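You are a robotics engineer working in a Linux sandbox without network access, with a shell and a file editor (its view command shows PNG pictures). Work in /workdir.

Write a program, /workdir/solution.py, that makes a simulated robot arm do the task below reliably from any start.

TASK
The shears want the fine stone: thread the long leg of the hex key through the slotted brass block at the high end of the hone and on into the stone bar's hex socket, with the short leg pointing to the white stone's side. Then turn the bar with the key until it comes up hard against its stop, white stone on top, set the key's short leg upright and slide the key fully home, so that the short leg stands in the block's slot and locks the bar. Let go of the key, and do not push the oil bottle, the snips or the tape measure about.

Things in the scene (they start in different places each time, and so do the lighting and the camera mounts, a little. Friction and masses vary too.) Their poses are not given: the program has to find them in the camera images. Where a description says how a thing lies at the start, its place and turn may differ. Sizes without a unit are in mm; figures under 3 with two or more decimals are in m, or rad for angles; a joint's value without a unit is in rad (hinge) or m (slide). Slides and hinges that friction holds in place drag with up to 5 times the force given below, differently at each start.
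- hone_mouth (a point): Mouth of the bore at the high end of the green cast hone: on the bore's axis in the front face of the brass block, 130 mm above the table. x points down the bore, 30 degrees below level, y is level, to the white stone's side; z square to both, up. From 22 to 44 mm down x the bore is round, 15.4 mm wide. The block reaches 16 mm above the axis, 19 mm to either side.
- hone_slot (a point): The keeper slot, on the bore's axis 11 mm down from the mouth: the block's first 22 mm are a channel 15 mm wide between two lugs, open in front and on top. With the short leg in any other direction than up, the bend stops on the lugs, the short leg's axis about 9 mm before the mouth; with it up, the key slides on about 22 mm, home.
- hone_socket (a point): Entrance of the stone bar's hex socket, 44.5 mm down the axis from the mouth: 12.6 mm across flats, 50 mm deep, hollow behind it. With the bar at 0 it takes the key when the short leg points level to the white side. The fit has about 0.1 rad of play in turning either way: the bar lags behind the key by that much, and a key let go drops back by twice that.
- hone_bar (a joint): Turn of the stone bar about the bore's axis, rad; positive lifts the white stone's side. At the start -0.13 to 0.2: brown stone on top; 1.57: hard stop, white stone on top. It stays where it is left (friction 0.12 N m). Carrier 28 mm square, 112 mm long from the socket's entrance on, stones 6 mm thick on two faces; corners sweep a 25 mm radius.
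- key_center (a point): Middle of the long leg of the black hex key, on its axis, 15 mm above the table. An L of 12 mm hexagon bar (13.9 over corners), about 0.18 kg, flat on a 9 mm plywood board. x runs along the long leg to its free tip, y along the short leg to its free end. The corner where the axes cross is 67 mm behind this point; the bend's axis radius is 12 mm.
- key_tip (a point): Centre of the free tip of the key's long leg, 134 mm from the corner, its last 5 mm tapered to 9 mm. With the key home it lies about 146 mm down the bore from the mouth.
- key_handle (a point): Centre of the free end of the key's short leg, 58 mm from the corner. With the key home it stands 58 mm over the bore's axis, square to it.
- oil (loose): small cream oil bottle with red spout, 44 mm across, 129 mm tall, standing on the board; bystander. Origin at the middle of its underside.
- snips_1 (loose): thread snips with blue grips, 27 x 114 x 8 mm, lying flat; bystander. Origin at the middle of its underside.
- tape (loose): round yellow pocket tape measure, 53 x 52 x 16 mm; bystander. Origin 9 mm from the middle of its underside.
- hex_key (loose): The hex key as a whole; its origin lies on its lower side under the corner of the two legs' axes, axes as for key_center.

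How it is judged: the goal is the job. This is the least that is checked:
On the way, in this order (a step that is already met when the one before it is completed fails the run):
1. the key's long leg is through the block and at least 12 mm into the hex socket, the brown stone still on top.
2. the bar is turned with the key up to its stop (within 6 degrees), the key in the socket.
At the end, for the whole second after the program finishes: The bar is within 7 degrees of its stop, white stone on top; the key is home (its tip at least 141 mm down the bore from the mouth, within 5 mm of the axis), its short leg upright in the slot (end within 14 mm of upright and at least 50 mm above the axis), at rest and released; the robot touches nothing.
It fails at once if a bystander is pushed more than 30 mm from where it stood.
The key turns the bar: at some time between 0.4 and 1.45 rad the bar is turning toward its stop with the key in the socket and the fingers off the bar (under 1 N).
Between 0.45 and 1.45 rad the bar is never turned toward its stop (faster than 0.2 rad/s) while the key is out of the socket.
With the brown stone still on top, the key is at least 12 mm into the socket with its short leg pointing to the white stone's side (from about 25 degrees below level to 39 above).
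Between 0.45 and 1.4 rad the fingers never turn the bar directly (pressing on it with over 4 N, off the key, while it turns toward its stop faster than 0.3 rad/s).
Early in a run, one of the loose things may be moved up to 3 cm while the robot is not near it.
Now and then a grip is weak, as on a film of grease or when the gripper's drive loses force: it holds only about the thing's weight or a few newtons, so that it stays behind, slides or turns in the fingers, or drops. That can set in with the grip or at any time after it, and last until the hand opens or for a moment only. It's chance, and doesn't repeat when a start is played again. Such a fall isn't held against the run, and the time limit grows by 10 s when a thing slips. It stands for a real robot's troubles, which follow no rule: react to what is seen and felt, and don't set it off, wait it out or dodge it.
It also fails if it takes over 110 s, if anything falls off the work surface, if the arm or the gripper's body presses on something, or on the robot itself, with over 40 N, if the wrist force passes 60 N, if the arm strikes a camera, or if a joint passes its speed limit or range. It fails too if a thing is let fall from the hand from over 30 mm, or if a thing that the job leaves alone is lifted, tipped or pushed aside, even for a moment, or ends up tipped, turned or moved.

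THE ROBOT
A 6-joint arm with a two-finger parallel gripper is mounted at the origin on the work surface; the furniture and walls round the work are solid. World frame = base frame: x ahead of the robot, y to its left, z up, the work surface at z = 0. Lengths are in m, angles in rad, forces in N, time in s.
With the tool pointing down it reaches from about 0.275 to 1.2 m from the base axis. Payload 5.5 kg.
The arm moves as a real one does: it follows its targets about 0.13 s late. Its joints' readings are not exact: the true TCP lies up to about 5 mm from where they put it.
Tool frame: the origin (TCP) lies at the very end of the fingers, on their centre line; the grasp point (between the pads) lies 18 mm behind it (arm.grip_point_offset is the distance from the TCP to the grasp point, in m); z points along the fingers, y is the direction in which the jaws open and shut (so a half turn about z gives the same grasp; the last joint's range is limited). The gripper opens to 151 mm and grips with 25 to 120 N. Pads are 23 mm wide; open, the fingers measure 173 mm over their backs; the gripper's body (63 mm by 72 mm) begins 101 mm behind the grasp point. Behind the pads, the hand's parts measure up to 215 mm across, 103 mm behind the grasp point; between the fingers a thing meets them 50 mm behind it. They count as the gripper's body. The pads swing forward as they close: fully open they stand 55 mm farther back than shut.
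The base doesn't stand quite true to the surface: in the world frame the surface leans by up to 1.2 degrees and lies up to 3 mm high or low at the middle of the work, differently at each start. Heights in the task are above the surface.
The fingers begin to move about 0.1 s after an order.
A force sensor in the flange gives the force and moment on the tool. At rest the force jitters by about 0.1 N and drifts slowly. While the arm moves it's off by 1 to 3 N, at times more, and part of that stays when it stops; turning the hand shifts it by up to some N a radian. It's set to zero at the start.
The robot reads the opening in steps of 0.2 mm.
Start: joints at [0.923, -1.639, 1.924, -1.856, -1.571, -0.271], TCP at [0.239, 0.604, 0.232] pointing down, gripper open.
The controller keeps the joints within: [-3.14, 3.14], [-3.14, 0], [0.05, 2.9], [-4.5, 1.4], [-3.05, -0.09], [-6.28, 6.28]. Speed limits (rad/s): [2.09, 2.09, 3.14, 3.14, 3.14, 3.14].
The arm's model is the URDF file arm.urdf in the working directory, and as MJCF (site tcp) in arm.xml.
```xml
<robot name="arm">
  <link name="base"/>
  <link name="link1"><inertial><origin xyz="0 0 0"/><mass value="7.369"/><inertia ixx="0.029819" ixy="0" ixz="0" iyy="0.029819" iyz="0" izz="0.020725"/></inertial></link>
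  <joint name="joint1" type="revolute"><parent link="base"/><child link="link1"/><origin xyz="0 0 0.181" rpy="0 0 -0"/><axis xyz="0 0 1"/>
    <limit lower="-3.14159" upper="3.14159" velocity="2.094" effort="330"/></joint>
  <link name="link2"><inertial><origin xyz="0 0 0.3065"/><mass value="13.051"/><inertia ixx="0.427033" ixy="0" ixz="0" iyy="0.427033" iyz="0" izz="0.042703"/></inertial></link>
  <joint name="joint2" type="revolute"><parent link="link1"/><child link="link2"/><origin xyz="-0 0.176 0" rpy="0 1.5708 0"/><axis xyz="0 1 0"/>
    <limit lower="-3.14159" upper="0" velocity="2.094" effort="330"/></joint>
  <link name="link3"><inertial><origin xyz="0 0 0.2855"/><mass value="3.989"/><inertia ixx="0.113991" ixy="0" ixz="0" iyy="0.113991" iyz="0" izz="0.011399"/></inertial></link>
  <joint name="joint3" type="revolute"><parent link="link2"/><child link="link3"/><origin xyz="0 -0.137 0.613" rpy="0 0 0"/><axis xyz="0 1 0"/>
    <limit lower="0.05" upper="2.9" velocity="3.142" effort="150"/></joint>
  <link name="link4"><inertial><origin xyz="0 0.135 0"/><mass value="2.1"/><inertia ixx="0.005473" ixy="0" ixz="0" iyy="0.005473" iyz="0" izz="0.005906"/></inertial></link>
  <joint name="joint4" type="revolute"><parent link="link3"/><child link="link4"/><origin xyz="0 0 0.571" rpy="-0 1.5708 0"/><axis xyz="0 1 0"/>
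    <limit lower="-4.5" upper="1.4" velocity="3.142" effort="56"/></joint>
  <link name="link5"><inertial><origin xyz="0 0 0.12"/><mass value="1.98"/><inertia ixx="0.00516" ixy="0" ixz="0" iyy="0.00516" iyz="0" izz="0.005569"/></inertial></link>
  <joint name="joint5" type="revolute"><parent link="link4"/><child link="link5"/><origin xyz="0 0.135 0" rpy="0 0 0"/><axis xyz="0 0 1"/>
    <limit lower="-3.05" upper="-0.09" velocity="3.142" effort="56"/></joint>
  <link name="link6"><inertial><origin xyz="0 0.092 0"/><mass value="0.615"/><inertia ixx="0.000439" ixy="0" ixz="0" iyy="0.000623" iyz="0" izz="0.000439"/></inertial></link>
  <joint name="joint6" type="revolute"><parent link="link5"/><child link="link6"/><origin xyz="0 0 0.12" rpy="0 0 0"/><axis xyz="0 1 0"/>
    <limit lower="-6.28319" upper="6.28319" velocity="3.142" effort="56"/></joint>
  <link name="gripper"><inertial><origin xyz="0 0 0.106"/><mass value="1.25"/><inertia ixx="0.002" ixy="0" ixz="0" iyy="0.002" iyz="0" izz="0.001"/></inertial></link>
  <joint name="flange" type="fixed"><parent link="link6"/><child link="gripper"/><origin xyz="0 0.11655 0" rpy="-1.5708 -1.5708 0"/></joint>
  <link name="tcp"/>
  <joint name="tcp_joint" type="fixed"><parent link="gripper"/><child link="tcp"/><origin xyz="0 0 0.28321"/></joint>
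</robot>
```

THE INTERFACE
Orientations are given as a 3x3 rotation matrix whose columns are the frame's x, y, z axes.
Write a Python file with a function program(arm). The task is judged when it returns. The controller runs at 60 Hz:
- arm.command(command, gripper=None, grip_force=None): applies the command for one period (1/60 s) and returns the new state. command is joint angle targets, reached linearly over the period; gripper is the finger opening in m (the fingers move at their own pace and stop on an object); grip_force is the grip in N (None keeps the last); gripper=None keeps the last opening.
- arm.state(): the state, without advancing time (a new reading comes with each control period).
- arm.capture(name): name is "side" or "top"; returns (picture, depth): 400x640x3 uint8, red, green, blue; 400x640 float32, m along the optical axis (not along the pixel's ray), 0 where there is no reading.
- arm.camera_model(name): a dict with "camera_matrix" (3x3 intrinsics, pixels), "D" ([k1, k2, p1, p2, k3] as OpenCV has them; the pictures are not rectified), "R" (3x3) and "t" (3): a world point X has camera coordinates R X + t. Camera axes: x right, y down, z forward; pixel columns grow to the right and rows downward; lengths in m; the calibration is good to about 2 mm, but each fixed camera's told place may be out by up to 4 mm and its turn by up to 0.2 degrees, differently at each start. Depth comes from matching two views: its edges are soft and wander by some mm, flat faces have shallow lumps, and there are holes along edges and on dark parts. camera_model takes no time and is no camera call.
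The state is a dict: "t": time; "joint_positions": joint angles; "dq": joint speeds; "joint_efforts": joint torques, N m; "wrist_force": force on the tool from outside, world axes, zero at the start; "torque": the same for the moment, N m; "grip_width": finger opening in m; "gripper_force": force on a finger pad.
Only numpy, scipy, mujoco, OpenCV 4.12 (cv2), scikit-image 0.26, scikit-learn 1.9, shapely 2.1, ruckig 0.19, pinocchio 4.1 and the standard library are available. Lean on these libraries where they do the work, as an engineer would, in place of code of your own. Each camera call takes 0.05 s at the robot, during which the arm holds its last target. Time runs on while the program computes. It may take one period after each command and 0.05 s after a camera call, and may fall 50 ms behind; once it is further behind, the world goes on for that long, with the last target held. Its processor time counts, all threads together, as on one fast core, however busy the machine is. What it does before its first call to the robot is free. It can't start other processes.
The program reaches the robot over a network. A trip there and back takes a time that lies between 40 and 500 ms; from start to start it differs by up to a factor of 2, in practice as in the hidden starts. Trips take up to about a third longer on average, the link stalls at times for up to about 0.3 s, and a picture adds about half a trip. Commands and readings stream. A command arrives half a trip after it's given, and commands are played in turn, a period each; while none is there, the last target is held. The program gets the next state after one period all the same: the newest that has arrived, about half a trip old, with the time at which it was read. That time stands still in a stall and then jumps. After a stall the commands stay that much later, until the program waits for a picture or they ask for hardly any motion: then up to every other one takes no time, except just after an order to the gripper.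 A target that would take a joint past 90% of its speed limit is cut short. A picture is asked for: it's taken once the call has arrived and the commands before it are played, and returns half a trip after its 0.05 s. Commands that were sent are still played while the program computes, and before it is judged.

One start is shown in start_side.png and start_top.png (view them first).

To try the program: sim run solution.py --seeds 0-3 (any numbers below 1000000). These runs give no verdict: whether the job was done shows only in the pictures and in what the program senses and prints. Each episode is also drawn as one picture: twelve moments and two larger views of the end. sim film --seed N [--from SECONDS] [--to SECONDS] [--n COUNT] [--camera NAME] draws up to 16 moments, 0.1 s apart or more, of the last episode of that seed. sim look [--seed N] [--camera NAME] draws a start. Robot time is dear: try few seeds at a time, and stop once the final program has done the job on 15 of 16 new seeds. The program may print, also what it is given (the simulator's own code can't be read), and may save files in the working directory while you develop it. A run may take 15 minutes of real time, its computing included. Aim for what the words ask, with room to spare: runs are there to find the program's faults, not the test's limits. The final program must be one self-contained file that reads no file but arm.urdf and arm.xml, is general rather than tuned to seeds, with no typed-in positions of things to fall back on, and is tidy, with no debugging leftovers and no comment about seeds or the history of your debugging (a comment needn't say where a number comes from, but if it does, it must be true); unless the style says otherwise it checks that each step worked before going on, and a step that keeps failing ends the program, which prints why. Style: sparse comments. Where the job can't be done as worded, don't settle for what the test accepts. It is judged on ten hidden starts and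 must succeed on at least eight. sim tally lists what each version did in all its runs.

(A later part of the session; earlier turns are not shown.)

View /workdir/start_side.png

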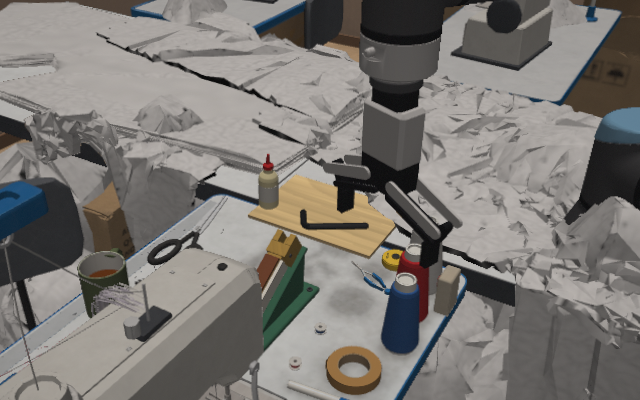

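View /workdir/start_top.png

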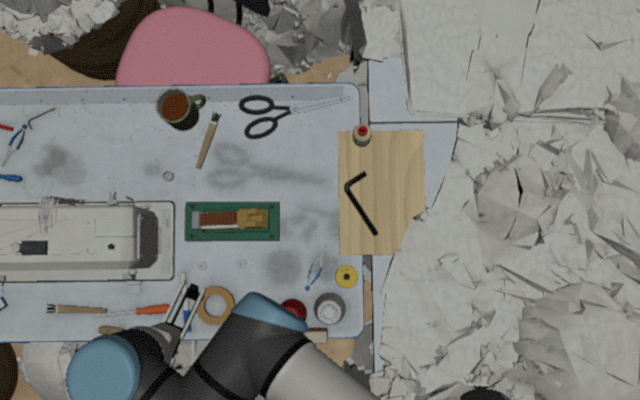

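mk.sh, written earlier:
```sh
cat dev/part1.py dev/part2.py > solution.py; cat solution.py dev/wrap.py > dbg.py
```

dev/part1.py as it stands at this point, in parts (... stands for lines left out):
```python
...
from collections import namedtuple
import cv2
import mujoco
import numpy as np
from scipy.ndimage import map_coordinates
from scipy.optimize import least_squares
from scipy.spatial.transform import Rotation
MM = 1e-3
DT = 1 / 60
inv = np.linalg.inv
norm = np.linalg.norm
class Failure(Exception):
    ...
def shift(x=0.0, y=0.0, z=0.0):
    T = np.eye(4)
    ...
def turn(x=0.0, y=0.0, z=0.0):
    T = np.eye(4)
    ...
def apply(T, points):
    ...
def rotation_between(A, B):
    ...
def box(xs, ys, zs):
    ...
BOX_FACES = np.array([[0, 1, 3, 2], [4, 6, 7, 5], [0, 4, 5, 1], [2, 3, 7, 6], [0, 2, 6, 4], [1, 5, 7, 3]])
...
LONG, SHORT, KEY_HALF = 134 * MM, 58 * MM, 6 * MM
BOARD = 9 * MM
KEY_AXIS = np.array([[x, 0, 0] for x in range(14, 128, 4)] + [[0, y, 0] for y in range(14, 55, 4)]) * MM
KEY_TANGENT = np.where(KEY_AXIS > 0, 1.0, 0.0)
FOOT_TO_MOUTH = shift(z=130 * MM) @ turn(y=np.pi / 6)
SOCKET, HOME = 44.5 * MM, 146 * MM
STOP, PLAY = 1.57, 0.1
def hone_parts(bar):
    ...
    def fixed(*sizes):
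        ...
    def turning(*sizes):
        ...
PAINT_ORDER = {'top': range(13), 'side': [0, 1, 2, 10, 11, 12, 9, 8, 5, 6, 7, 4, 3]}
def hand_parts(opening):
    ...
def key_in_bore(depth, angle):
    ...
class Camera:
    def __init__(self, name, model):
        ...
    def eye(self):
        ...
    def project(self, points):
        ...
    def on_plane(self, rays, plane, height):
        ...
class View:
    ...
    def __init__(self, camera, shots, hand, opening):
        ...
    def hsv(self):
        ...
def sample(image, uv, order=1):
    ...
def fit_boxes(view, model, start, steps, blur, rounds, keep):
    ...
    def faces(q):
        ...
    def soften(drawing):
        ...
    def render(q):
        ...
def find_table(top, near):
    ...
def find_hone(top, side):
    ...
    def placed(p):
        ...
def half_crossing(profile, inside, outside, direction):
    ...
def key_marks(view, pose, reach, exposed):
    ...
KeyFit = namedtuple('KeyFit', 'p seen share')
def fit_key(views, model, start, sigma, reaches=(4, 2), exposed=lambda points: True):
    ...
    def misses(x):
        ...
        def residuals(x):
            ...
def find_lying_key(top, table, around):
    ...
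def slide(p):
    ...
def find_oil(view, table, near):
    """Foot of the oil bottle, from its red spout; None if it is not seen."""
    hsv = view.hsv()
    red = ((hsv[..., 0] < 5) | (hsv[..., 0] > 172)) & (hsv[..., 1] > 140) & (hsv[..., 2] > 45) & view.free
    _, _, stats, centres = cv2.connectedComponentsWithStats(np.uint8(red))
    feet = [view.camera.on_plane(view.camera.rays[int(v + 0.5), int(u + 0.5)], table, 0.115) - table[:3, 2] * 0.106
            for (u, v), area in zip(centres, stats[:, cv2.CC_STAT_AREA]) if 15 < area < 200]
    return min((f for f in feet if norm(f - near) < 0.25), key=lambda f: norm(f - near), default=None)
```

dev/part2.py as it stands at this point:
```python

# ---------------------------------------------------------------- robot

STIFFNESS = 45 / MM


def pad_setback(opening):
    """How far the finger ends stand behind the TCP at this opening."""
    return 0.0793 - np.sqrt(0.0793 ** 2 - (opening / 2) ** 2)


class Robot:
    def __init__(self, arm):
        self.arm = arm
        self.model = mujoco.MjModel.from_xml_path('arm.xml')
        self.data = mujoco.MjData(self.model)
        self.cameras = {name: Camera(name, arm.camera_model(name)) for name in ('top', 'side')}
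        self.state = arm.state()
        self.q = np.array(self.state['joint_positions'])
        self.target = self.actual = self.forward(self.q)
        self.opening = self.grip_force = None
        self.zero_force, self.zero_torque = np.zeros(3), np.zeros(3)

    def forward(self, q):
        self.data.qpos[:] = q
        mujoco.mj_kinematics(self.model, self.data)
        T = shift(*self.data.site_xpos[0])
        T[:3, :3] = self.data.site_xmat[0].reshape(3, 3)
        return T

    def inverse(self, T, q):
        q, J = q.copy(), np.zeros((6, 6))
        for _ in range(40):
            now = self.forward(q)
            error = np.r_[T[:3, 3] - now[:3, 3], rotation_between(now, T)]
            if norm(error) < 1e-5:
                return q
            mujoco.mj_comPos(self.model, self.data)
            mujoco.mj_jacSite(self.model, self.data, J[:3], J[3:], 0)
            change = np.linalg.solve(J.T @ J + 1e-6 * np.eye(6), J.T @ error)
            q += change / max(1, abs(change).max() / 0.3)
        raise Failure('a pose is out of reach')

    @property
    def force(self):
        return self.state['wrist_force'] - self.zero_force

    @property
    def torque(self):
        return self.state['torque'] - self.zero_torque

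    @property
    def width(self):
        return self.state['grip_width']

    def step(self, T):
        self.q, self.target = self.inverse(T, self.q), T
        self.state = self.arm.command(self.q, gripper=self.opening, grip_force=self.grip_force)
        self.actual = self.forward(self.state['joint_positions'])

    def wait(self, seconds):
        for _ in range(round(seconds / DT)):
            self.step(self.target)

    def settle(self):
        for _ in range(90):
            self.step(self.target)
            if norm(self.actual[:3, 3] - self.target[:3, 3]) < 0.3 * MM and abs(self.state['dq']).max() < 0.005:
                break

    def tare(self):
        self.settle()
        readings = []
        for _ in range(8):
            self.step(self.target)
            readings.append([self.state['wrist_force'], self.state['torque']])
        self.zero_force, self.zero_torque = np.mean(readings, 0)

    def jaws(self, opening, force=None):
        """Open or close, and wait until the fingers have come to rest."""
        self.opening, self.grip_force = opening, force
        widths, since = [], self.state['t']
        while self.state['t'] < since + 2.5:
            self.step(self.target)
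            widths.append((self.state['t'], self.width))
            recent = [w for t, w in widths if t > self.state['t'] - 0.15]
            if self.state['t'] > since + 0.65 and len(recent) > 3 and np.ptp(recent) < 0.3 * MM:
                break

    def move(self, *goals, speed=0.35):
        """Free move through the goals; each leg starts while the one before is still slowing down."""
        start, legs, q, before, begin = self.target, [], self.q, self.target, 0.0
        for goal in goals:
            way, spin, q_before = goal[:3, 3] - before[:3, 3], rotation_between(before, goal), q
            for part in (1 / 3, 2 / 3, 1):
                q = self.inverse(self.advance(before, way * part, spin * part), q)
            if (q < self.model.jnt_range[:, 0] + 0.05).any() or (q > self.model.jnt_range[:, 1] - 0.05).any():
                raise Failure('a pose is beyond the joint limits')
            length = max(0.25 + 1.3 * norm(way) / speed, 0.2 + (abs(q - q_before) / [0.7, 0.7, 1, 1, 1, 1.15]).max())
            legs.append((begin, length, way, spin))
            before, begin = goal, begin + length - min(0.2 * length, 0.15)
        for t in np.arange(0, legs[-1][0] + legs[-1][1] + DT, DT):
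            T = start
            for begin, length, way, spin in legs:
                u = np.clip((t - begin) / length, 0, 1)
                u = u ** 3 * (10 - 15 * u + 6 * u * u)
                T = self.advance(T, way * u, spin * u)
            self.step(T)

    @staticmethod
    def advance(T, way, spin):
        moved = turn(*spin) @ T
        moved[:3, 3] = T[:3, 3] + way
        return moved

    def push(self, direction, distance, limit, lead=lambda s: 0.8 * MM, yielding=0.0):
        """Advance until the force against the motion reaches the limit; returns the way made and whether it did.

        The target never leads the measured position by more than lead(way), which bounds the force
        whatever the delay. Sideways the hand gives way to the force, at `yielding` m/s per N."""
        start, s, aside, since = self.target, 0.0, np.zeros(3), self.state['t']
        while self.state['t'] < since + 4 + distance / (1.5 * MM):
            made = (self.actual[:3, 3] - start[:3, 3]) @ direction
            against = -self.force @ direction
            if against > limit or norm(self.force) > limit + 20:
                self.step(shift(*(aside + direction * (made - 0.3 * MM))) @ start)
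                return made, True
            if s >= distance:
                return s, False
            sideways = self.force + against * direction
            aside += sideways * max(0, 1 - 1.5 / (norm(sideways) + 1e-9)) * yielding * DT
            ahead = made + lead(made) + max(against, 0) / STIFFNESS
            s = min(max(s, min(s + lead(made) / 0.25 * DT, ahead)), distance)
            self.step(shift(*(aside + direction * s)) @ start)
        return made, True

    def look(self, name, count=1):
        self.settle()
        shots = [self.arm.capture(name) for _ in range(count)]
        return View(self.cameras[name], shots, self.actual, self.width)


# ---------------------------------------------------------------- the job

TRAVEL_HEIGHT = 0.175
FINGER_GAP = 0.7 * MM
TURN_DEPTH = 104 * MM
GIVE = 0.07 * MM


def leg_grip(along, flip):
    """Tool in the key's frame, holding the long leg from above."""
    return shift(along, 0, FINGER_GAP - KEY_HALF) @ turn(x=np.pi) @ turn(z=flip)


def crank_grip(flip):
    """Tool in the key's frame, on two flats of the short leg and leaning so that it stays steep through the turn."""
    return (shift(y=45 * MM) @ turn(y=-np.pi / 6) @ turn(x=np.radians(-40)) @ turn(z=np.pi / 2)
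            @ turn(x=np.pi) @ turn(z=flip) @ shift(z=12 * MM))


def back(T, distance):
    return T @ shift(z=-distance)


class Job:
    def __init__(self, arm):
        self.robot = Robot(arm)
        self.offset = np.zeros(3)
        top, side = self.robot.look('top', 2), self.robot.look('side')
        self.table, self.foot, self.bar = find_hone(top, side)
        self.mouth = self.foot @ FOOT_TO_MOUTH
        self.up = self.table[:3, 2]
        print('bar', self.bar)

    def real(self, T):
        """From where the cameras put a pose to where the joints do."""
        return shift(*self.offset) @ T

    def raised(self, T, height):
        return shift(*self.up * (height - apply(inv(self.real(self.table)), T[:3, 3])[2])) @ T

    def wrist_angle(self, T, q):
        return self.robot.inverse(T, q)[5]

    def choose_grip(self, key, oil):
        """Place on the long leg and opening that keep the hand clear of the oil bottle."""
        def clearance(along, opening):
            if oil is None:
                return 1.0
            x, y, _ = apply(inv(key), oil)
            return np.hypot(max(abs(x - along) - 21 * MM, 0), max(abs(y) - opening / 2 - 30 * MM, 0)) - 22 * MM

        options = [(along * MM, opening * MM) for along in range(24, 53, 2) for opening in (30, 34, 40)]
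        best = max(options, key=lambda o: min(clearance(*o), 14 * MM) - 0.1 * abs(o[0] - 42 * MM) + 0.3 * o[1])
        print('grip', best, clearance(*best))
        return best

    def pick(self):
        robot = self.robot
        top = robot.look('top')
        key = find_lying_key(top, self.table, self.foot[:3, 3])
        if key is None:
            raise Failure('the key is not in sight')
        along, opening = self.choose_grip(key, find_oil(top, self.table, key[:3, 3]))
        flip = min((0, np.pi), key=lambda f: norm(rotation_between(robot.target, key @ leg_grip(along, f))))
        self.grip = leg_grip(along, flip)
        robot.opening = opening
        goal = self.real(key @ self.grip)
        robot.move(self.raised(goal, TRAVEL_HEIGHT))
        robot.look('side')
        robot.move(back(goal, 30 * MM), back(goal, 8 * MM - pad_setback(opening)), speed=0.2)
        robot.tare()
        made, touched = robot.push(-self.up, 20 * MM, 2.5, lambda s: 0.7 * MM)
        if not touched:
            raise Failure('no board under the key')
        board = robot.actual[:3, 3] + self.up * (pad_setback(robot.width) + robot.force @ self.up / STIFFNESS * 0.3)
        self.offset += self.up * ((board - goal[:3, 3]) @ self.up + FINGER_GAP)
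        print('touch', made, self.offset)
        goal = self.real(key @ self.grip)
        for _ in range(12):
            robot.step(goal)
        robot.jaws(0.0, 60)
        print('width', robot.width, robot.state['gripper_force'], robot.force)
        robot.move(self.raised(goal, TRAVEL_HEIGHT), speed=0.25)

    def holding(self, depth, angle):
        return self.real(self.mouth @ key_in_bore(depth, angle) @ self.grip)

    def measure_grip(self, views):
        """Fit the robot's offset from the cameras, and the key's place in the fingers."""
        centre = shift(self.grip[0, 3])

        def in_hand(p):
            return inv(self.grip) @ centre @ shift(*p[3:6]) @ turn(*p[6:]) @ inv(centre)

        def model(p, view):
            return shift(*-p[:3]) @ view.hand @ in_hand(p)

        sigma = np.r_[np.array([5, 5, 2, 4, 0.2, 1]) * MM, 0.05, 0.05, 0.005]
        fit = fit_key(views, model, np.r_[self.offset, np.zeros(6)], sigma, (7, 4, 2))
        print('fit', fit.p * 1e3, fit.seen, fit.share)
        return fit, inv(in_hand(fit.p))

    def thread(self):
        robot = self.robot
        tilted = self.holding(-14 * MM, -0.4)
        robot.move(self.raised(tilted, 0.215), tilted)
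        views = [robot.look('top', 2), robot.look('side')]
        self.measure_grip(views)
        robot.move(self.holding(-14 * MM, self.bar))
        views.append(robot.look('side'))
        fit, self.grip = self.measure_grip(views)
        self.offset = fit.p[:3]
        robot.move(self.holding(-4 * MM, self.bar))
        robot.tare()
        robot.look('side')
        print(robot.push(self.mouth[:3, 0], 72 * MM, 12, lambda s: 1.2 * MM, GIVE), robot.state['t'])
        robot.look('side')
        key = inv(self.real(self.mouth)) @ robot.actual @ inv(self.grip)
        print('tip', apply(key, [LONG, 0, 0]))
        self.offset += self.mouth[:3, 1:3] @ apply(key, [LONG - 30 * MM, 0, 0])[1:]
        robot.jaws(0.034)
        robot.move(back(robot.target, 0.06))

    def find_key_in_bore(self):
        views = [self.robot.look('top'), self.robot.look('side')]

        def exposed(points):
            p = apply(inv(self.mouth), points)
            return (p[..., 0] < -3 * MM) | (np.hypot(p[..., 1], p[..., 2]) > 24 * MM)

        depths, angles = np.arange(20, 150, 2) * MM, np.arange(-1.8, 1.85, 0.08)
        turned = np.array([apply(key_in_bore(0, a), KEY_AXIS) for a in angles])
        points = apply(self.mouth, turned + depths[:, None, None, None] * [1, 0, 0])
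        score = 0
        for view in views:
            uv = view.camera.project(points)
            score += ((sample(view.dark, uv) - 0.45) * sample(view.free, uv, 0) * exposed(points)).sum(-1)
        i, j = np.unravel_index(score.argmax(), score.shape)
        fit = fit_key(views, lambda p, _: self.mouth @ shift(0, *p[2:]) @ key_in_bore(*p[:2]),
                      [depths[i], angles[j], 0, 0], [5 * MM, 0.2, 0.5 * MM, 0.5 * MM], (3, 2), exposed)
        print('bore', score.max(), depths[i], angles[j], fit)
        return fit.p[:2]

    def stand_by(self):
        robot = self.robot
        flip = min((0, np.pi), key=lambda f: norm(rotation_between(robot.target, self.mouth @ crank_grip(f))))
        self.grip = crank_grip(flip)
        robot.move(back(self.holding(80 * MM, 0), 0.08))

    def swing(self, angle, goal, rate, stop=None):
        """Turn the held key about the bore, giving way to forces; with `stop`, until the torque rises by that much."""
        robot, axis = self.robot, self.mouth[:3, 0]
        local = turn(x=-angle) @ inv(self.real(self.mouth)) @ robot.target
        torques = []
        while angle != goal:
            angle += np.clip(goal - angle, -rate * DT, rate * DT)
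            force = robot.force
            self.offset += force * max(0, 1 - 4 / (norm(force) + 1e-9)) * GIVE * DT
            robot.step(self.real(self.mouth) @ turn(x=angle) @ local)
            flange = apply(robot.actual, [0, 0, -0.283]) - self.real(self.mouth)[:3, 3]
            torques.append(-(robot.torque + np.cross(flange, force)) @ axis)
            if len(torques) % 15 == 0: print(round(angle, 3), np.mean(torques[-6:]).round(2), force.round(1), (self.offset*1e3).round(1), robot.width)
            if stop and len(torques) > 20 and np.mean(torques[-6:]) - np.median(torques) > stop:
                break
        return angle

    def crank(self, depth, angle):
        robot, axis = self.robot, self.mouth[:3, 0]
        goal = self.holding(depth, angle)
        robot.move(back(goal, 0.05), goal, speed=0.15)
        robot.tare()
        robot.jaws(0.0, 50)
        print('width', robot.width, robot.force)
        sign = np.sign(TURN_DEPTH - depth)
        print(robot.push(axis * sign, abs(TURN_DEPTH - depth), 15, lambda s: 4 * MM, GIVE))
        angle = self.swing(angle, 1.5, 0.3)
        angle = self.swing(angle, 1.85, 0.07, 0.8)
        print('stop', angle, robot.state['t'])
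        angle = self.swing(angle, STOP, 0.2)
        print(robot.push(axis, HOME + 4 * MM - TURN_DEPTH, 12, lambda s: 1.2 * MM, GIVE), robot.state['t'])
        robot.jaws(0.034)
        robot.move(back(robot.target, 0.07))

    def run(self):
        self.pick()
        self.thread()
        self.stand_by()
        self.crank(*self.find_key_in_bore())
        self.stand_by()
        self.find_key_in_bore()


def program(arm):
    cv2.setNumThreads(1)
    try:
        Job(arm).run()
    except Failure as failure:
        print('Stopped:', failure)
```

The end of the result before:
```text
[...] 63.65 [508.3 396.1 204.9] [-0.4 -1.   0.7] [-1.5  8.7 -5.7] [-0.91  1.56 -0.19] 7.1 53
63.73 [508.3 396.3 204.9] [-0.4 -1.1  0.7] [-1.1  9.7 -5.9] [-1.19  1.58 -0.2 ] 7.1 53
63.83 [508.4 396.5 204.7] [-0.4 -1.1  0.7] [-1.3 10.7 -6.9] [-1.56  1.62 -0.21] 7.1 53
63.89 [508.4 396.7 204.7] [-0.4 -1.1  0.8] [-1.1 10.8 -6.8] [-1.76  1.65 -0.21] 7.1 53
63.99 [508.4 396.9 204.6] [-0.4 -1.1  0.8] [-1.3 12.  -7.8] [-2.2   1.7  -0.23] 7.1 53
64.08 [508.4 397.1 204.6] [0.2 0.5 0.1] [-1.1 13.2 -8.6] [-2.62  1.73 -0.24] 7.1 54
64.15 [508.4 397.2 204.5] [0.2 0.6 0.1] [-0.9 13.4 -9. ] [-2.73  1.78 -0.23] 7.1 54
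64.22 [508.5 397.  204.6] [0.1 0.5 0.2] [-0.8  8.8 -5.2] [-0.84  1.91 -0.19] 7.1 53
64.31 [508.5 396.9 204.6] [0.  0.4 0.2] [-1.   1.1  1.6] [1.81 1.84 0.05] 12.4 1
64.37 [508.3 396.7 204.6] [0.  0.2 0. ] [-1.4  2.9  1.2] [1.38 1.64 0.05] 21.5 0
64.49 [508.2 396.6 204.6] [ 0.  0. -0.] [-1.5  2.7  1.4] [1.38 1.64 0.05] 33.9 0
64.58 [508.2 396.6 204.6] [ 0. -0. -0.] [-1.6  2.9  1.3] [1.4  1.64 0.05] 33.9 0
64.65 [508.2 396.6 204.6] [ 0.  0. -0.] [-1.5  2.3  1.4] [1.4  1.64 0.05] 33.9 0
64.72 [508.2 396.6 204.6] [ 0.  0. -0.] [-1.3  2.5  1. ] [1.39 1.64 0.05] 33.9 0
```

```bash
cd /workdir; python3 - <<'E'
s=open('dev/part1.py').read()
s=s.replace("table, 0.115) - table[:3, 2] * 0.106","table, 0.110) - table[:3, 2] * 0.101")
open('dev/part1.py','w').write(s)
s=open('dev/part2.py').read()
s=s[:s.index("# ---------------------------------------------------------------- the job")]
s=s.replace('''    @property
    def torque(self):
        return self.state['torque'] - self.zero_torque

''','''    def moment_about(self, point):
        """The sensor's moment is taken about the wrist and includes the hand's own weight."""
        self.forward(self.state['joint_positions'])
        mujoco.mj_comPos(self.model, self.data)
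        link = self.model.body('link6')
        wrist = self.data.xpos[link.id]
        weight = np.cross(self.data.subtree_com[link.id] - wrist, link.subtreemass * self.model.opt.gravity)
        return self.state['torque'] - weight + np.cross(wrist - point, self.force)

''')
s=s.replace("self.zero_force, self.zero_torque = np.zeros(3), np.zeros(3)","self.zero_force = np.zeros(3)")
s=s.replace("readings.append([self.state['wrist_force'], self.state['torque']])","readings.append(self.state['wrist_force'])").replace("self.zero_force, self.zero_torque = np.mean","self.zero_force = np.mean")
s=s.replace('''    def step(self, T):''','''    @property
    def empty(self):
        return self.opening == 0 and self.width < 3 * MM

    def step(self, T):''')
s=s.replace("if s >= distance:","if s >= distance or self.empty:")
s+='''# ---------------------------------------------------------------- the job

CLEAR_OF_THINGS, CLEAR_OF_KEY = 0.165, 0.25
FINGER_GAP = 1.5 * MM
STANDOFF, SEATED, TURN_DEPTH = -10 * MM, SOCKET + 12 * MM, 104 * MM
GIVE = 0.15 * MM
RELEASE = 34 * MM


def leg_grip(along):
    """Tool in the key's frame, holding the long leg from above."""
    return shift(along, 0, FINGER_GAP - KEY_HALF) @ turn(x=np.pi)


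def crank_grip(lean=0.7):
    """Tool in the key's frame, on two flats of the short leg and leaning so that it stays steep through the turn."""
    return (shift(y=45 * MM) @ turn(y=-np.pi / 6) @ turn(x=-lean) @ turn(z=np.pi / 2) @ turn(x=np.pi)
            @ shift(z=12 * MM))


def back(T, distance):
    return T @ shift(z=-distance)


def threading_lead(depth):
    """Slow where the tip can meet an edge: at the mouth, the round bore and the socket."""
    near_edge = any(-5 * MM < depth - edge < 5 * MM for edge in (0, 22 * MM, SOCKET + MM))
    return 1.2 * MM if near_edge else 2.5 * MM


class Job:
    def __init__(self, arm):
        self.robot = Robot(arm)
        self.table, self.foot, self.bar = find_hone(self.robot.look('top', 2), self.robot.look('side'))
        self.mouth = self.foot @ FOOT_TO_MOUTH
        self.up, self.axis = self.table[:3, 2], self.mouth[:3, 0]
        self.offset = np.zeros(3)
        self.height_known = False
        self.grip = self.picked_at = None
        self.note('bar', self.bar, 'yaw', np.arctan2(self.axis[1], self.axis[0]))

    def note(self, *words):
        print(f"{self.robot.state['t']:5.1f} s", *words)

    def real(self, T):
        """From where the cameras put a pose to where the joints do."""
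        return shift(*self.offset) @ T

    def raised(self, T, height):
        return shift(*self.up * max(0, height - apply(inv(self.real(self.table)), T[:3, 3])[2])) @ T

    def nearer_half_turn(self, key, grip):
        return min((grip, grip @ turn(z=np.pi)), key=lambda g: norm(rotation_between(self.robot.target, key @ g)))

    def holding(self, depth, angle):
        return self.real(self.mouth @ key_in_bore(depth, angle) @ self.grip)

    def held_depth(self):
        return apply(inv(self.real(self.mouth)) @ self.robot.target @ inv(self.grip), [LONG, 0, 0])[0]

    def stand_by(self):
        """Withdraw to where both cameras see the hone and the board."""
        robot, key = self.robot, self.mouth @ key_in_bore(80 * MM, 0)
        goal = back(self.real(key @ self.nearer_half_turn(key, crank_grip())), 0.14)
        robot.move(self.raised(robot.target, CLEAR_OF_KEY), goal)

    def let_go(self):
        self.robot.jaws(RELEASE)
        self.robot.move(back(self.robot.target, 0.06))

    # Picking the key up

    def choose_grip(self, key, oil):
        """Place on the long leg and opening that keep the hand clear of the oil bottle."""
        def clearance(along, opening):
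            if oil is None:
                return 1.0
            x, y, _ = apply(inv(key), oil)
            return np.hypot(max(abs(x - along) - 21 * MM, 0), max(abs(y) - opening / 2 - 30 * MM, 0)) - 22 * MM

        options = [(along * MM, opening * MM) for along in range(24, 53, 2) for opening in (30, 34, 40)]
        best = max(options, key=lambda o: min(clearance(*o), 14 * MM) - 0.1 * abs(o[0] - 46 * MM) + 0.3 * o[1])
        self.note('grip', best, clearance(*best))
        return best

    def still_there(self, key, oil):
        side = self.robot.look('side')
        spout = oil if oil is None else find_oil(side, self.table, oil)
        tall = side.valid & (apply(inv(self.table), side.cloud)[..., 2] > 40 * MM)
        side.free &= cv2.dilate(np.uint8(tall), np.ones((9, 9))) == 0
        fit = fit_key([side], lambda p, _: key @ slide(p), np.zeros(3), [5 * MM, 5 * MM, 0.05])
        self.note('still', fit, None if spout is None else spout - oil)
        return (fit.seen[0] >= 10 and fit.share > 0.8 and norm(fit.p * [0.6, 1, 0.06]) < 4 * MM
                and (oil is None or spout is not None and norm(spout - oil) < 10 * MM))

    def hover_over_key(self):
        """Bring the hand over the key, looking again if the key or the bottle has been moved meanwhile."""
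        robot, before = self.robot, None
        for _ in range(3):
            top = robot.look('top')
            key = find_lying_key(top, self.table, self.foot[:3, 3])
            if key is None:
                raise Failure('the key is not in sight')
            oil = find_oil(top, self.table, key[:3, 3])
            along, robot.opening = self.choose_grip(key, oil)
            self.grip = self.nearer_half_turn(key, leg_grip(along))
            robot.move(self.raised(self.real(key @ self.grip), CLEAR_OF_THINGS))
            if before is not None or self.height_known or self.still_there(key, oil):
                return key
            before = key
            self.stand_by()

    def pick(self):
        robot = self.robot
        key = self.hover_over_key()
        goal = self.real(key @ self.grip)
        margin = (2 if self.height_known else 6) * MM
        robot.move(back(goal, margin - pad_setback(robot.opening)), speed=0.2)
        robot.tare()
        made, touched = robot.push(-self.up, 22 * MM, 2.5, lambda s: 0.8 * MM)
        if not touched:
            raise Failure('nothing under the key within reach')
        lift = self.up * ((robot.actual[:3, 3] - goal[:3, 3]) @ self.up + pad_setback(robot.width) + FINGER_GAP)
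        goal = self.picked_at = shift(*lift) @ goal
        if not self.height_known:
            self.offset, self.height_known = self.offset + lift, True
        self.note('touch', made, self.offset)
        for opening in np.linspace(robot.opening, 10 * MM, 30):
            robot.opening, robot.grip_force = opening, 25
            robot.step(goal)
        robot.jaws(0.0, 25)
        self.note('width', robot.width, robot.state['gripper_force'], robot.force)
        robot.move(back(goal, 4 * MM))
        robot.jaws(0.0, 50)
        self.note('width', robot.width, robot.state['gripper_force'], robot.force)
        if not robot.empty:
            robot.move(self.raised(goal, CLEAR_OF_THINGS), speed=0.25)
        return not robot.empty

    def put_down(self):
        robot = self.robot
        robot.move(self.raised(robot.target, 0.21), self.raised(self.picked_at, 0.21), back(self.picked_at, 0.1))
        robot.grip_force = 25
        robot.tare()
        self.note('put', robot.push(-self.up, 0.093, 15, lambda s: 8 * MM))
        self.let_go()

    # Threading

    def line_up(self):
        """Hold the key before the mouth, and measure its place in the fingers and the arm's offset from the cameras."""
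        robot = self.robot
        rolled = self.holding(STANDOFF - 6 * MM, -0.7)
        robot.move(self.raised(rolled, 0.21), rolled)
        views = [robot.look('top', 2)]
        robot.move(self.holding(STANDOFF - 6 * MM, self.bar))
        views.append(robot.look('side'))
        centre = shift(self.grip[0, 3])

        def in_hand(p):
            return inv(self.grip) @ centre @ shift(*p[3:6]) @ turn(*p[6:]) @ inv(centre)

        sigma = np.r_[np.array([5, 5, 2, 5, 0.2, 1]) * MM, 0.08, 0.05, 0.005]
        fit = fit_key(views, lambda p, view: shift(*-p[:3]) @ view.hand @ in_hand(p),
                      np.r_[self.offset, np.zeros(6)], sigma, (7, 4, 2))
        self.note('fit', fit.p * 1e3, fit.seen, fit.share, robot.width)
        if robot.empty or fit.seen.min() < 8 or fit.share < 0.6 or norm(fit.p[6:]) > 0.25:
            return False
        self.offset, self.grip = fit.p[:3], inv(in_hand(fit.p))
        return True

    def advance_key(self, goal, angle, lead, limit=12):
        """Slide the held key to a depth, trying other angles when its tip is stopped at the socket."""
        robot = self.robot
        for change in (0.12, -0.12, 0.24, -0.24, None):
            start = self.held_depth()
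            sign = np.sign(goal - start)
            _, blocked = robot.push(self.axis * sign, abs(goal - start), limit, lambda s: lead(start + s), GIVE)
            depth = self.held_depth()
            self.note('pushed', depth, blocked, robot.force @ self.mouth[:3, :3], robot.width)
            if not blocked or change is None or not SOCKET - 4 * MM < depth < SEATED + 2 * MM:
                return not blocked
            robot.move(shift(*self.axis * (SOCKET - 3 * MM - depth)) @ robot.target)
            self.swing(angle + change, 0.4)

    def thread(self):
        """Returns whether the key is far enough in the bore to be let go."""
        robot = self.robot
        robot.move(self.holding(-5 * MM, self.bar))
        robot.tare()
        goal = min(75 * MM, LONG - self.grip[0, 3] - 17 * MM)
        self.advance_key(goal, self.bar, threading_lead)
        found = self.find_key_in_bore([robot.look('side')])
        if found is not None and found.depth > 32 * MM:
            return True
        robot.push(-self.axis, self.held_depth() - STANDOFF, 25, lambda s: 6 * MM, GIVE)
        return False

    def find_key_in_bore(self, views):
        def exposed(points):
            p = apply(inv(self.mouth), points)
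            return (p[..., 0] < -4 * MM) | (np.hypot(p[..., 1], p[..., 2]) > 24 * MM)

        def model(p, view=None):
            return self.mouth @ shift(25 * MM, *p[2:4]) @ turn(0, *p[4:]) @ key_in_bore(p[0] - 25 * MM, p[1])

        depths, angles = np.arange(20, 150, 2) * MM, np.arange(-1.8, 1.85, 0.08)
        turned = np.array([apply(key_in_bore(0, a), KEY_AXIS) for a in angles])
        points = apply(self.mouth, turned + depths[:, None, None, None] * [1, 0, 0])
        score = 0
        for view in views:
            uv = view.camera.project(points)
            score += ((sample(view.dark, uv) - 0.45) * sample(view.free, uv, 0) * exposed(points)).sum(-1)
        i, j = np.unravel_index(score.argmax(), score.shape)
        wobble = 0.04 if depths[i] < SEATED else 0.008
        fit = fit_key(views, model, [depths[i], angles[j], 0, 0, 0, 0],
                      [5 * MM, 0.2, 0.5 * MM, 0.5 * MM, wobble, wobble], (4, 2), exposed)
        self.note('bore', score.max(), fit.p * 1e3, fit.seen, fit.share)
        return KeyInBore(*fit.p[:2], model(fit.p)) if fit.share > 0.6 and fit.seen.sum() >= 6 else None

    # Turning and locking

    def held_angle(self, hand):
        R = inv(self.mouth) @ hand @ inv(self.grip)
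        return np.arctan2(R[2, 1], R[1, 1])

    def swing(self, goal, rate, stop=np.inf):
        """Turn the held key about the bore, giving way to forces. Ends early, true, if the torque rises by `stop`."""
        robot, angle, torques = self.robot, self.held_angle(self.robot.target), []
        local = turn(x=-angle) @ inv(self.real(self.mouth)) @ robot.target
        while abs(goal - angle) > 1e-4 and not robot.empty:
            angle += np.clip(goal - angle, -rate * DT, rate * DT)
            force = robot.force
            self.offset = self.offset + force * max(0, 1 - 4 / (norm(force) + 1e-9)) * GIVE * DT
            robot.step(self.real(self.mouth) @ turn(x=angle) @ local)
            torques.append(-robot.moment_about(self.real(self.mouth)[:3, 3]) @ self.axis)
            if len(torques) % (20 if angle < 1.5 else 10) == 0: print('  ', round(self.held_angle(robot.actual), 3), np.mean(torques[-6:]).round(2), (force @ self.mouth[:3, :3]).round(1), (self.offset*1e3).round(1), robot.width)
            if len(torques) > 20 and np.mean(torques[-6:]) - np.median(torques) > stop or norm(force) > 35:
                return True
        return False

    def crank(self, key):
        """Take the short leg, turn the bar to its stop and slide the key home."""
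        robot = self.robot
        self.grip = self.nearer_half_turn(key.pose, crank_grip(min(0.7, key.angle + 1.0)))
        goal = self.real(key.pose @ self.grip)
        robot.opening = RELEASE
        robot.move(self.raised(back(goal, 0.06), 0.23), back(goal, 0.04), goal, speed=0.2)
        robot.tare()
        robot.jaws(0.0, 70)
        self.note('width', robot.width, robot.force)
        if key.depth < SEATED:
            robot.move(self.holding(min(key.depth, SOCKET - 3 * MM), key.angle))
            self.swing(self.bar, 0.5)
            self.advance_key(75 * MM, self.bar, lambda depth: 3 * MM, 15)
            return
        if not self.advance_key(TURN_DEPTH, key.angle, lambda depth: 5 * MM, 18):
            return
        self.swing(STOP - 0.05, 0.35)
        if not self.swing(STOP + PLAY + 0.35, 0.1, stop=0.9):
            return
        self.note('stop', self.held_angle(robot.actual))
        for change in (0, 0.07, -0.07):
            self.swing(STOP + change, 0.3)
            self.advance_key(HOME + 8 * MM, STOP, lambda depth: 3 * MM, 18)
            if self.held_depth() > HOME - 6 * MM:
                return
            self.advance_key(115 * MM, STOP, lambda depth: 5 * MM, 18)

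    def run(self):
        robot, key = self.robot, None
        for _ in range(8):
            if key is not None:
                self.crank(key)
                self.let_go()
            elif self.pick() and any(self.line_up() and self.thread() for _ in range(1)) or robot.empty:
                self.let_go()
            else:
                self.put_down()
            self.stand_by()
            key = self.find_key_in_bore([robot.look('top'), robot.look('side')])
            if key is not None and key.depth > HOME - 3 * MM:
                self.note('done')
                return
        raise Failure('out of attempts')


def program(arm):
    cv2.setNumThreads(1)
    try:
        Job(arm).run()
    except Failure as failure:
        print('Stopped:', failure)
'''
s=s.replace("\n\ndef leg_grip","\nKeyInBore = namedtuple('KeyInBore', 'depth angle pose')\n\n\ndef leg_grip")
open('dev/part2.py','w').write(s)
E
sh mk.sh; sim run dbg.py --seeds 2-3
```

```text
seed 2: ran (87.78 s, 1.56 s of it while the program computed)
  peaks (forces smoothed over 0.04 s; joint_speed as a share of its limit): {'wrist_N': 39.02, 'joint_speed': 0.65}
  printed:
    /workdir/dev/logs/350757.pkl
      0.7 s bar 0.0791183797974129 yaw 1.5285295501321283
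      1.4 s grip (0.046, 0.04) 0.06143003111273237
      4.5 s still KeyFit(p=array([-0.017,  0.005,  0.002]), seen=array([40]), share=np.float64(0.9523809523809523)) [0.001 0.001 0.   ]
      7.3 s grip (0.046, 0.04) 0.04402942461026781
     16.3 s touch 0.01227446654237011 [ 0.     0.    -0.005]
     17.4 s width 0.010992 24.52347768462299 [-4.721 -0.829  7.477]
     18.4 s width 0.007328 55.79110581860732 [ 0.477  0.205 -2.142]
     25.2 s fit [ -2.428   2.105  -4.892  -1.994  -0.003  -0.681 -14.55    3.778  -0.277] [17 24] 0.9534883720930233 0.007328
     39.9 s pushed 0.06899145585410671 False [-0.324  1.687  1.287] 0.007328
     40.2 s bore 6.05 [68.682 83.874  0.008 -0.016 -0.413  0.399] [12] 1.0
     44.3 s bore 25.299519 [ 70.898 -24.371   0.239  -0.615 -11.246  -1.066] [24 23] 0.9791666666666666
     47.5 s width 0.006641 [-3.342 -1.641  4.502]
     47.8 s pushed 0.07097099159567372 True [-22.606  12.857   5.828] 0.006641
     50.5 s bore 25.298222 [ 71.709 -31.856  -0.057  -0.55  -10.009   3.586] [24 23] 0.9791666666666666
     53.6 s width 0.00687 [-3.16  -0.242  3.73 ]
     55.7 s pushed 0.10399999999999998 False [-8.334  2.148  0.581] 0.009389
       -0.019 -0.06 [-4.7  0.5 -0.9] [-2.5  1.9 -4.8] 0.009389
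       0.058 0.16 [ 0.7 -1.1 -1.1] [-2.5  1.9 -4.8] 0.009389
       0.172 0.09 [ 0.6 -0.2 -0.4] [-2.5  1.9 -4.8] 0.009389
       0.292 0.34 [-3.8  2.5 -3.4] [-2.5  1.9 -4.8] 0.009389
       0.397 0.35 [-5.7  4.3 -2.7] [-2.6  1.8 -4.8] 0.009389
       0.511 0.43 [-5.2  4.9 -2.1] [-2.7  1.6 -4.8] 0.009389
       0.627 0.66 [-3.9  5.  -2.1] [-2.8  1.5 -4.7] 0.00916
       0.753 0.56 [-3.7  4.5 -1.3] [-2.9  1.4 -4.7] 0.00916
       0.869 0.58 [-3.3  4.3 -0.6] [-3.   1.4 -4.7] 0.00916
       0.989 0.55 [-3.3  4.5 -0.6] [-3.   1.3 -4.7] 0.00916
       1.1 0.75 [-3.4  4.3 -0.1] [-3.1  1.3 -4.7] 0.00916
       1.222 0.7 [-3.3  4.8  0.7] [-3.2  1.3 -4.7] 0.00916
       1.342 0.75 [-2.6  4.4  1.3] [-3.2  1.2 -4.6] 0.00916
       1.438 0.82 [-3.3  4.6  1.6] [-3.3  1.2 -4.6] 0.00916
       1.498 0.78 [-3.2  3.7  3. ] [-3.3  1.2 -4.6] 0.00916
       1.526 0.64 [-2.9  3.6  3. ] [-3.4  1.2 -4.5] 0.00916
       1.546 0.75 [-3.   3.7  2.2] [-3.4  1.2 -4.5] 0.00916
       1.563 0.87 [-2.7  3.8  1.6] [-3.4  1.2 -4.5] 0.00916
       1.579 0.75 [-2.9  3.4  1.5] [-3.4  1.2 -4.5] 0.00916
       1.595 0.75 [-2.6  3.1  1.7] [-3.4  1.2 -4.5] 0.00916
       1.609 0.81 [-2.9  3.2  2. ] [-3.4  1.2 -4.5] 0.00916
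       1.628 0.84 [-2.8  3.2  1.7] [-3.5  1.2 -4.5] 0.00916
       1.643 1.0 [-2.7  3.6  2.3] [-3.5  1.1 -4.4] 0.00916
       1.661 0.9 [-2.7  3.   2.4] [-3.5  1.1 -4.4] 0.00916
       1.678 0.83 [-2.5  3.2  2.4] [-3.5  1.1 -4.4] 0.00916
       1.696 0.85 [-2.3  2.9  2.3] [-3.5  1.1 -4.4] 0.00916
       1.713 0.82 [-2.5  2.8  2.3] [-3.5  1.1 -4.4] 0.00916
       1.729 0.95 [-2.9  3.2  2.4] [-3.5  1.1 -4.4] 0.00916
       1.746 0.82 [-2.7  2.6  2.1] [-3.5  1.1 -4.4] 0.00916
       1.762 0.95 [-1.9  2.6  2.7] [-3.5  1.1 -4.4] 0.00916
       1.779 0.97 [-2.3  2.8  2.8] [-3.5  1.1 -4.4] 0.00916
       1.796 0.95 [-2.1  2.2  3. ] [-3.5  1.1 -4.4] 0.00916
       1.812 0.98 [-4.3  3.6  4.4] [-3.6  1.1 -4.3] 0.00916
       1.829 1.0 [-5.9  4.   4.5] [-3.6  1.1 -4.2] 0.00916
       1.845 1.18 [-6.9  5.1  5.5] [-3.7  1.  -4.1] 0.00916
       1.863 1.28 [-7.7  6.   5.6] [-3.8  1.  -4. ] 0.00916
       1.88 1.33 [-9.5  6.9  6.4] [-3.9  0.9 -3.8] 0.00916
       1.895 1.34 [-9.7  6.9  6.5] [-4.   0.8 -3.7] 0.00916
       1.913 1.32 [-10.7   7.2   7.3] [-4.2  0.7 -3.5] 0.00916
       1.928 1.39 [-11.3   7.6   7.4] [-4.3  0.6 -3.2] 0.009618
       1.945 1.51 [-12.5   8.    8.4] [-4.5  0.5 -3. ] 0.009847
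       1.962 1.44 [-12.5   8.3   8.4] [-4.6  0.4 -2.7] 0.009847
       1.978 1.41 [-16.9   3.8   7.5] [-4.7  0.2 -2.4] 0.006412
     69.5 s bore 17.520893 [ 101.244 1812.423   -0.192    0.155    2.301    1.734] [ 6 16] 0.6875
     73.6 s width 0.005725 [ 5.655  0.052 12.054]
     73.8 s pushed 0.10400000000000004 False [-5.591 -5.773 10.332] 0.005725
       1.811 0.1 [-18.   -6.5  16.2] [-4.6  0.1 -2.1] 0.005725
       1.791 0.01 [-17.1  -6.   16.4] [-4.5 -0.1 -1.6] 0.005725
       1.738 -0.17 [-7.6 -4.4 12.1] [-4.4 -0.1 -1.3] 0.005725
       1.681 -0.12 [-2.1 -3.7  8. ] [-4.3 -0.1 -1.1] 0.005725
       1.623 -0.24 [ 0.8 -3.2  6.6] [-4.3 -0.1 -1. ] 0.005725
       1.564 -0.35 [ 1.7 -5.3  5. ] [-4.2 -0.  -1. ] 0.005725
       1.527 -0.3 [ 3.  -8.   1.2] [-4.1  0.  -0.9] 0.005725
       1.539 -0.35 [ 1.  -5.5  3.8] [-4.   0.  -0.9] 0.005725
       1.555 -0.1 [ 0.3 -3.1  3.6] [-4.   0.1 -0.9] 0.005725
       1.573 0.03 [ 0.3 -2.6  3. ] [-4.   0.1 -0.9] 0.005725
       1.59 0.12 [ 0.8 -1.8  3.4] [-4.   0.1 -0.9] 0.005725
       1.607 0.09 [ 0.9 -1.5  3.5] [-4.   0.1 -0.9] 0.005725
       1.623 0.02 [ 0.4 -1.8  4.2] [-4.   0.1 -0.9] 0.005725
       1.64 0.07 [ 0.8 -1.6  4.2] [-4.   0.1 -0.9] 0.005725
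       1.656 0.07 [ 1.1 -1.4  4.1] [-4.   0.1 -0.9] 0.005725
       1.672 0.08 [ 1.1 -1.1  4.3] [-4.   0.1 -0.9] 0.005725
       1.685 0.04 [ 0.9 -1.   4.3] [-4.   0.1 -0.9] 0.005725
       1.701 0.12 [ 1.1 -1.6  4.2] [-4.   0.1 -0.9] 0.005725
       1.714 0.13 [ 1.3 -1.7  3.9] [-4.   0.1 -0.8] 0.005725
       1.733 0.14 [ 0.9 -2.3  3.9] [-4.   0.1 -0.8] 0.005725
       1.751 0.05 [ 0.8 -2.8  3.4] [-4.   0.1 -0.8] 0.005725
       1.767 0.13 [ 0.7 -3.5  3.3] [-3.9  0.1 -0.8] 0.005725
       1.784 0.15 [ 0.6 -3.8  2.9] [-3.9  0.1 -0.8] 0.005725
       1.8 0.23 [ 0.5 -3.7  2.9] [-3.9  0.1 -0.8] 0.005725
       1.817 0.25 [ 0.7 -3.9  2.4] [-3.9  0.2 -0.8] 0.005725
       1.833 0.16 [ 0.8 -4.   1.7] [-3.9  0.2 -0.8] 0.005725
       1.85 0.36 [ 0.3 -3.5  2.1] [-3.9  0.2 -0.8] 0.005725
       1.866 0.34 [ 0.4 -3.   1.8] [-3.9  0.2 -0.8] 0.005725
       1.882 0.43 [ 0.5 -2.2  1.6] [-3.9  0.2 -0.8] 0.005725
       1.9 0.69 [ 1.3 -0.8  2.2] [-3.9  0.2 -0.8] 0.005725
       1.917 0.84 [ 1.2 -0.4  2.7] [-3.9  0.2 -0.8] 0.005725
       1.932 0.94 [1.4 0.8 2.7] [-3.9  0.2 -0.8] 0.005725
       1.948 1.03 [1.8 1.7 3.3] [-3.9  0.2 -0.8] 0.005725
     79.3 s stop 1.9484285932940975
       1.967 1.13 [1.5 0.8 3.3] [-3.9  0.2 -0.8] 0.005725
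       1.979 1.1 [-0.3  1.1  7.3] [-3.9  0.2 -0.8] 0.005725
       1.952 0.52 [-0.4 -4.5  3.8] [-3.9  0.2 -0.7] 0.005725
       1.893 -0.23 [ 0.2 -9.   0. ] [-3.8  0.2 -0.7] 0.005725
       1.846 -0.36 [ 1.6 -8.   1.5] [-3.7  0.2 -0.7] 0.005725
       1.794 -0.28 [ 1.3 -5.8  2.8] [-3.6  0.2 -0.7] 0.005725
       1.747 -0.36 [ 2.8 -3.7  4. ] [-3.5  0.3 -0.7] 0.005725
       1.694 -0.31 [ 3.  -2.4  5.2] [-3.5  0.3 -0.7] 0.005725
     81.2 s pushed 0.10451232753940161 True [-20.52   -3.415   9.821] 0.005725
     81.2 s pushed 0.10459361106425975 True [-21.616  -3.113  10.188] 0.005725
       1.569 -0.34 [-32.6  -1.7  14. ] [-3.5 -0.1 -0.1] 0.005496
     81.4 s pushed 0.10558180819959419 True [-23.737  -1.274   9.753] 0.005496
     81.4 s pushed 0.10533140728482267 True [-16.839  -0.572   5.584] 0.005496
       1.595 -0.08 [ 1.7 -0.8 -0.6] [-3.5 -0.1 -0. ] 0.005496
       1.601 -0.51 [-4.  -1.6  5.6] [-3.5 -0.2 -0. ] 0.005496
     82.2 s pushed 0.10540283336269034 True [-19.482  -5.833   5.172] 0.005496
     82.2 s pushed 0.10540283336269034 True [-22.088  -6.521   7.197] 0.005496
     86.0 s bore 8.8 [ 145.436 1554.782    0.053   -0.006   -1.704   -0.156] [8 9] 0.9444444444444444
     86.0 s done
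seed 3: stopped at 45.42 s: the force at the wrist passed 60 N (45.42 s, 1.35 s of it while the program computed)
  peaks (forces smoothed over 0.04 s; joint_speed as a share of its limit): {'wrist_N': 61.15, 'joint_speed': 0.8}
  printed:
    /workdir/dev/logs/343851.pkl
      0.5 s bar 0.10577457660547726 yaw 1.610879266750893
      1.3 s grip (0.046, 0.04) 0.022262084739563877
      4.5 s still KeyFit(p=array([ 0.007, -0.022, -0.012]), seen=array([24]), share=np.float64(1.0)) [ 0.001 -0.001  0.   ]
      7.4 s grip (0.046, 0.04) 0.034234069518538746
     15.8 s touch 0.010704233837332065 [ 0.     0.    -0.003]
     17.0 s width 0.010992 24.539212982977183 [-4.228 -0.052  7.854]
     18.0 s width 0.007328 55.76978129683994 [ 0.26   0.415 -1.986]
     23.3 s fit [  1.567   1.707  -2.658   0.181   0.012  -1.507 -37.38    9.45    0.683] [19 23] 0.9545454545454546 0.007328
     37.4 s pushed 0.07115284135569659 False [-1.555  1.749  1.917] 0.007328
     37.8 s bore 6.05 [70.232 67.221 -0.029 -0.012 -0.295  1.139] [10] 0.9090909090909091
     41.9 s bore 25.300001 [72.942 13.677  0.189 -0.431 -6.757 -2.149] [23 20] 0.9347826086956522
     44.9 s width 0.006183 [-8.622 10.049  4.775]
     45.3 s pushed 0.07423508471977562 True [-32.422  33.443  16.004] 0.006183
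seed 2 drawn, picture: /workdir/pics/film_21_2.png
seed 3 drawn, picture: /workdir/pics/film_21_3.png
2 run
```

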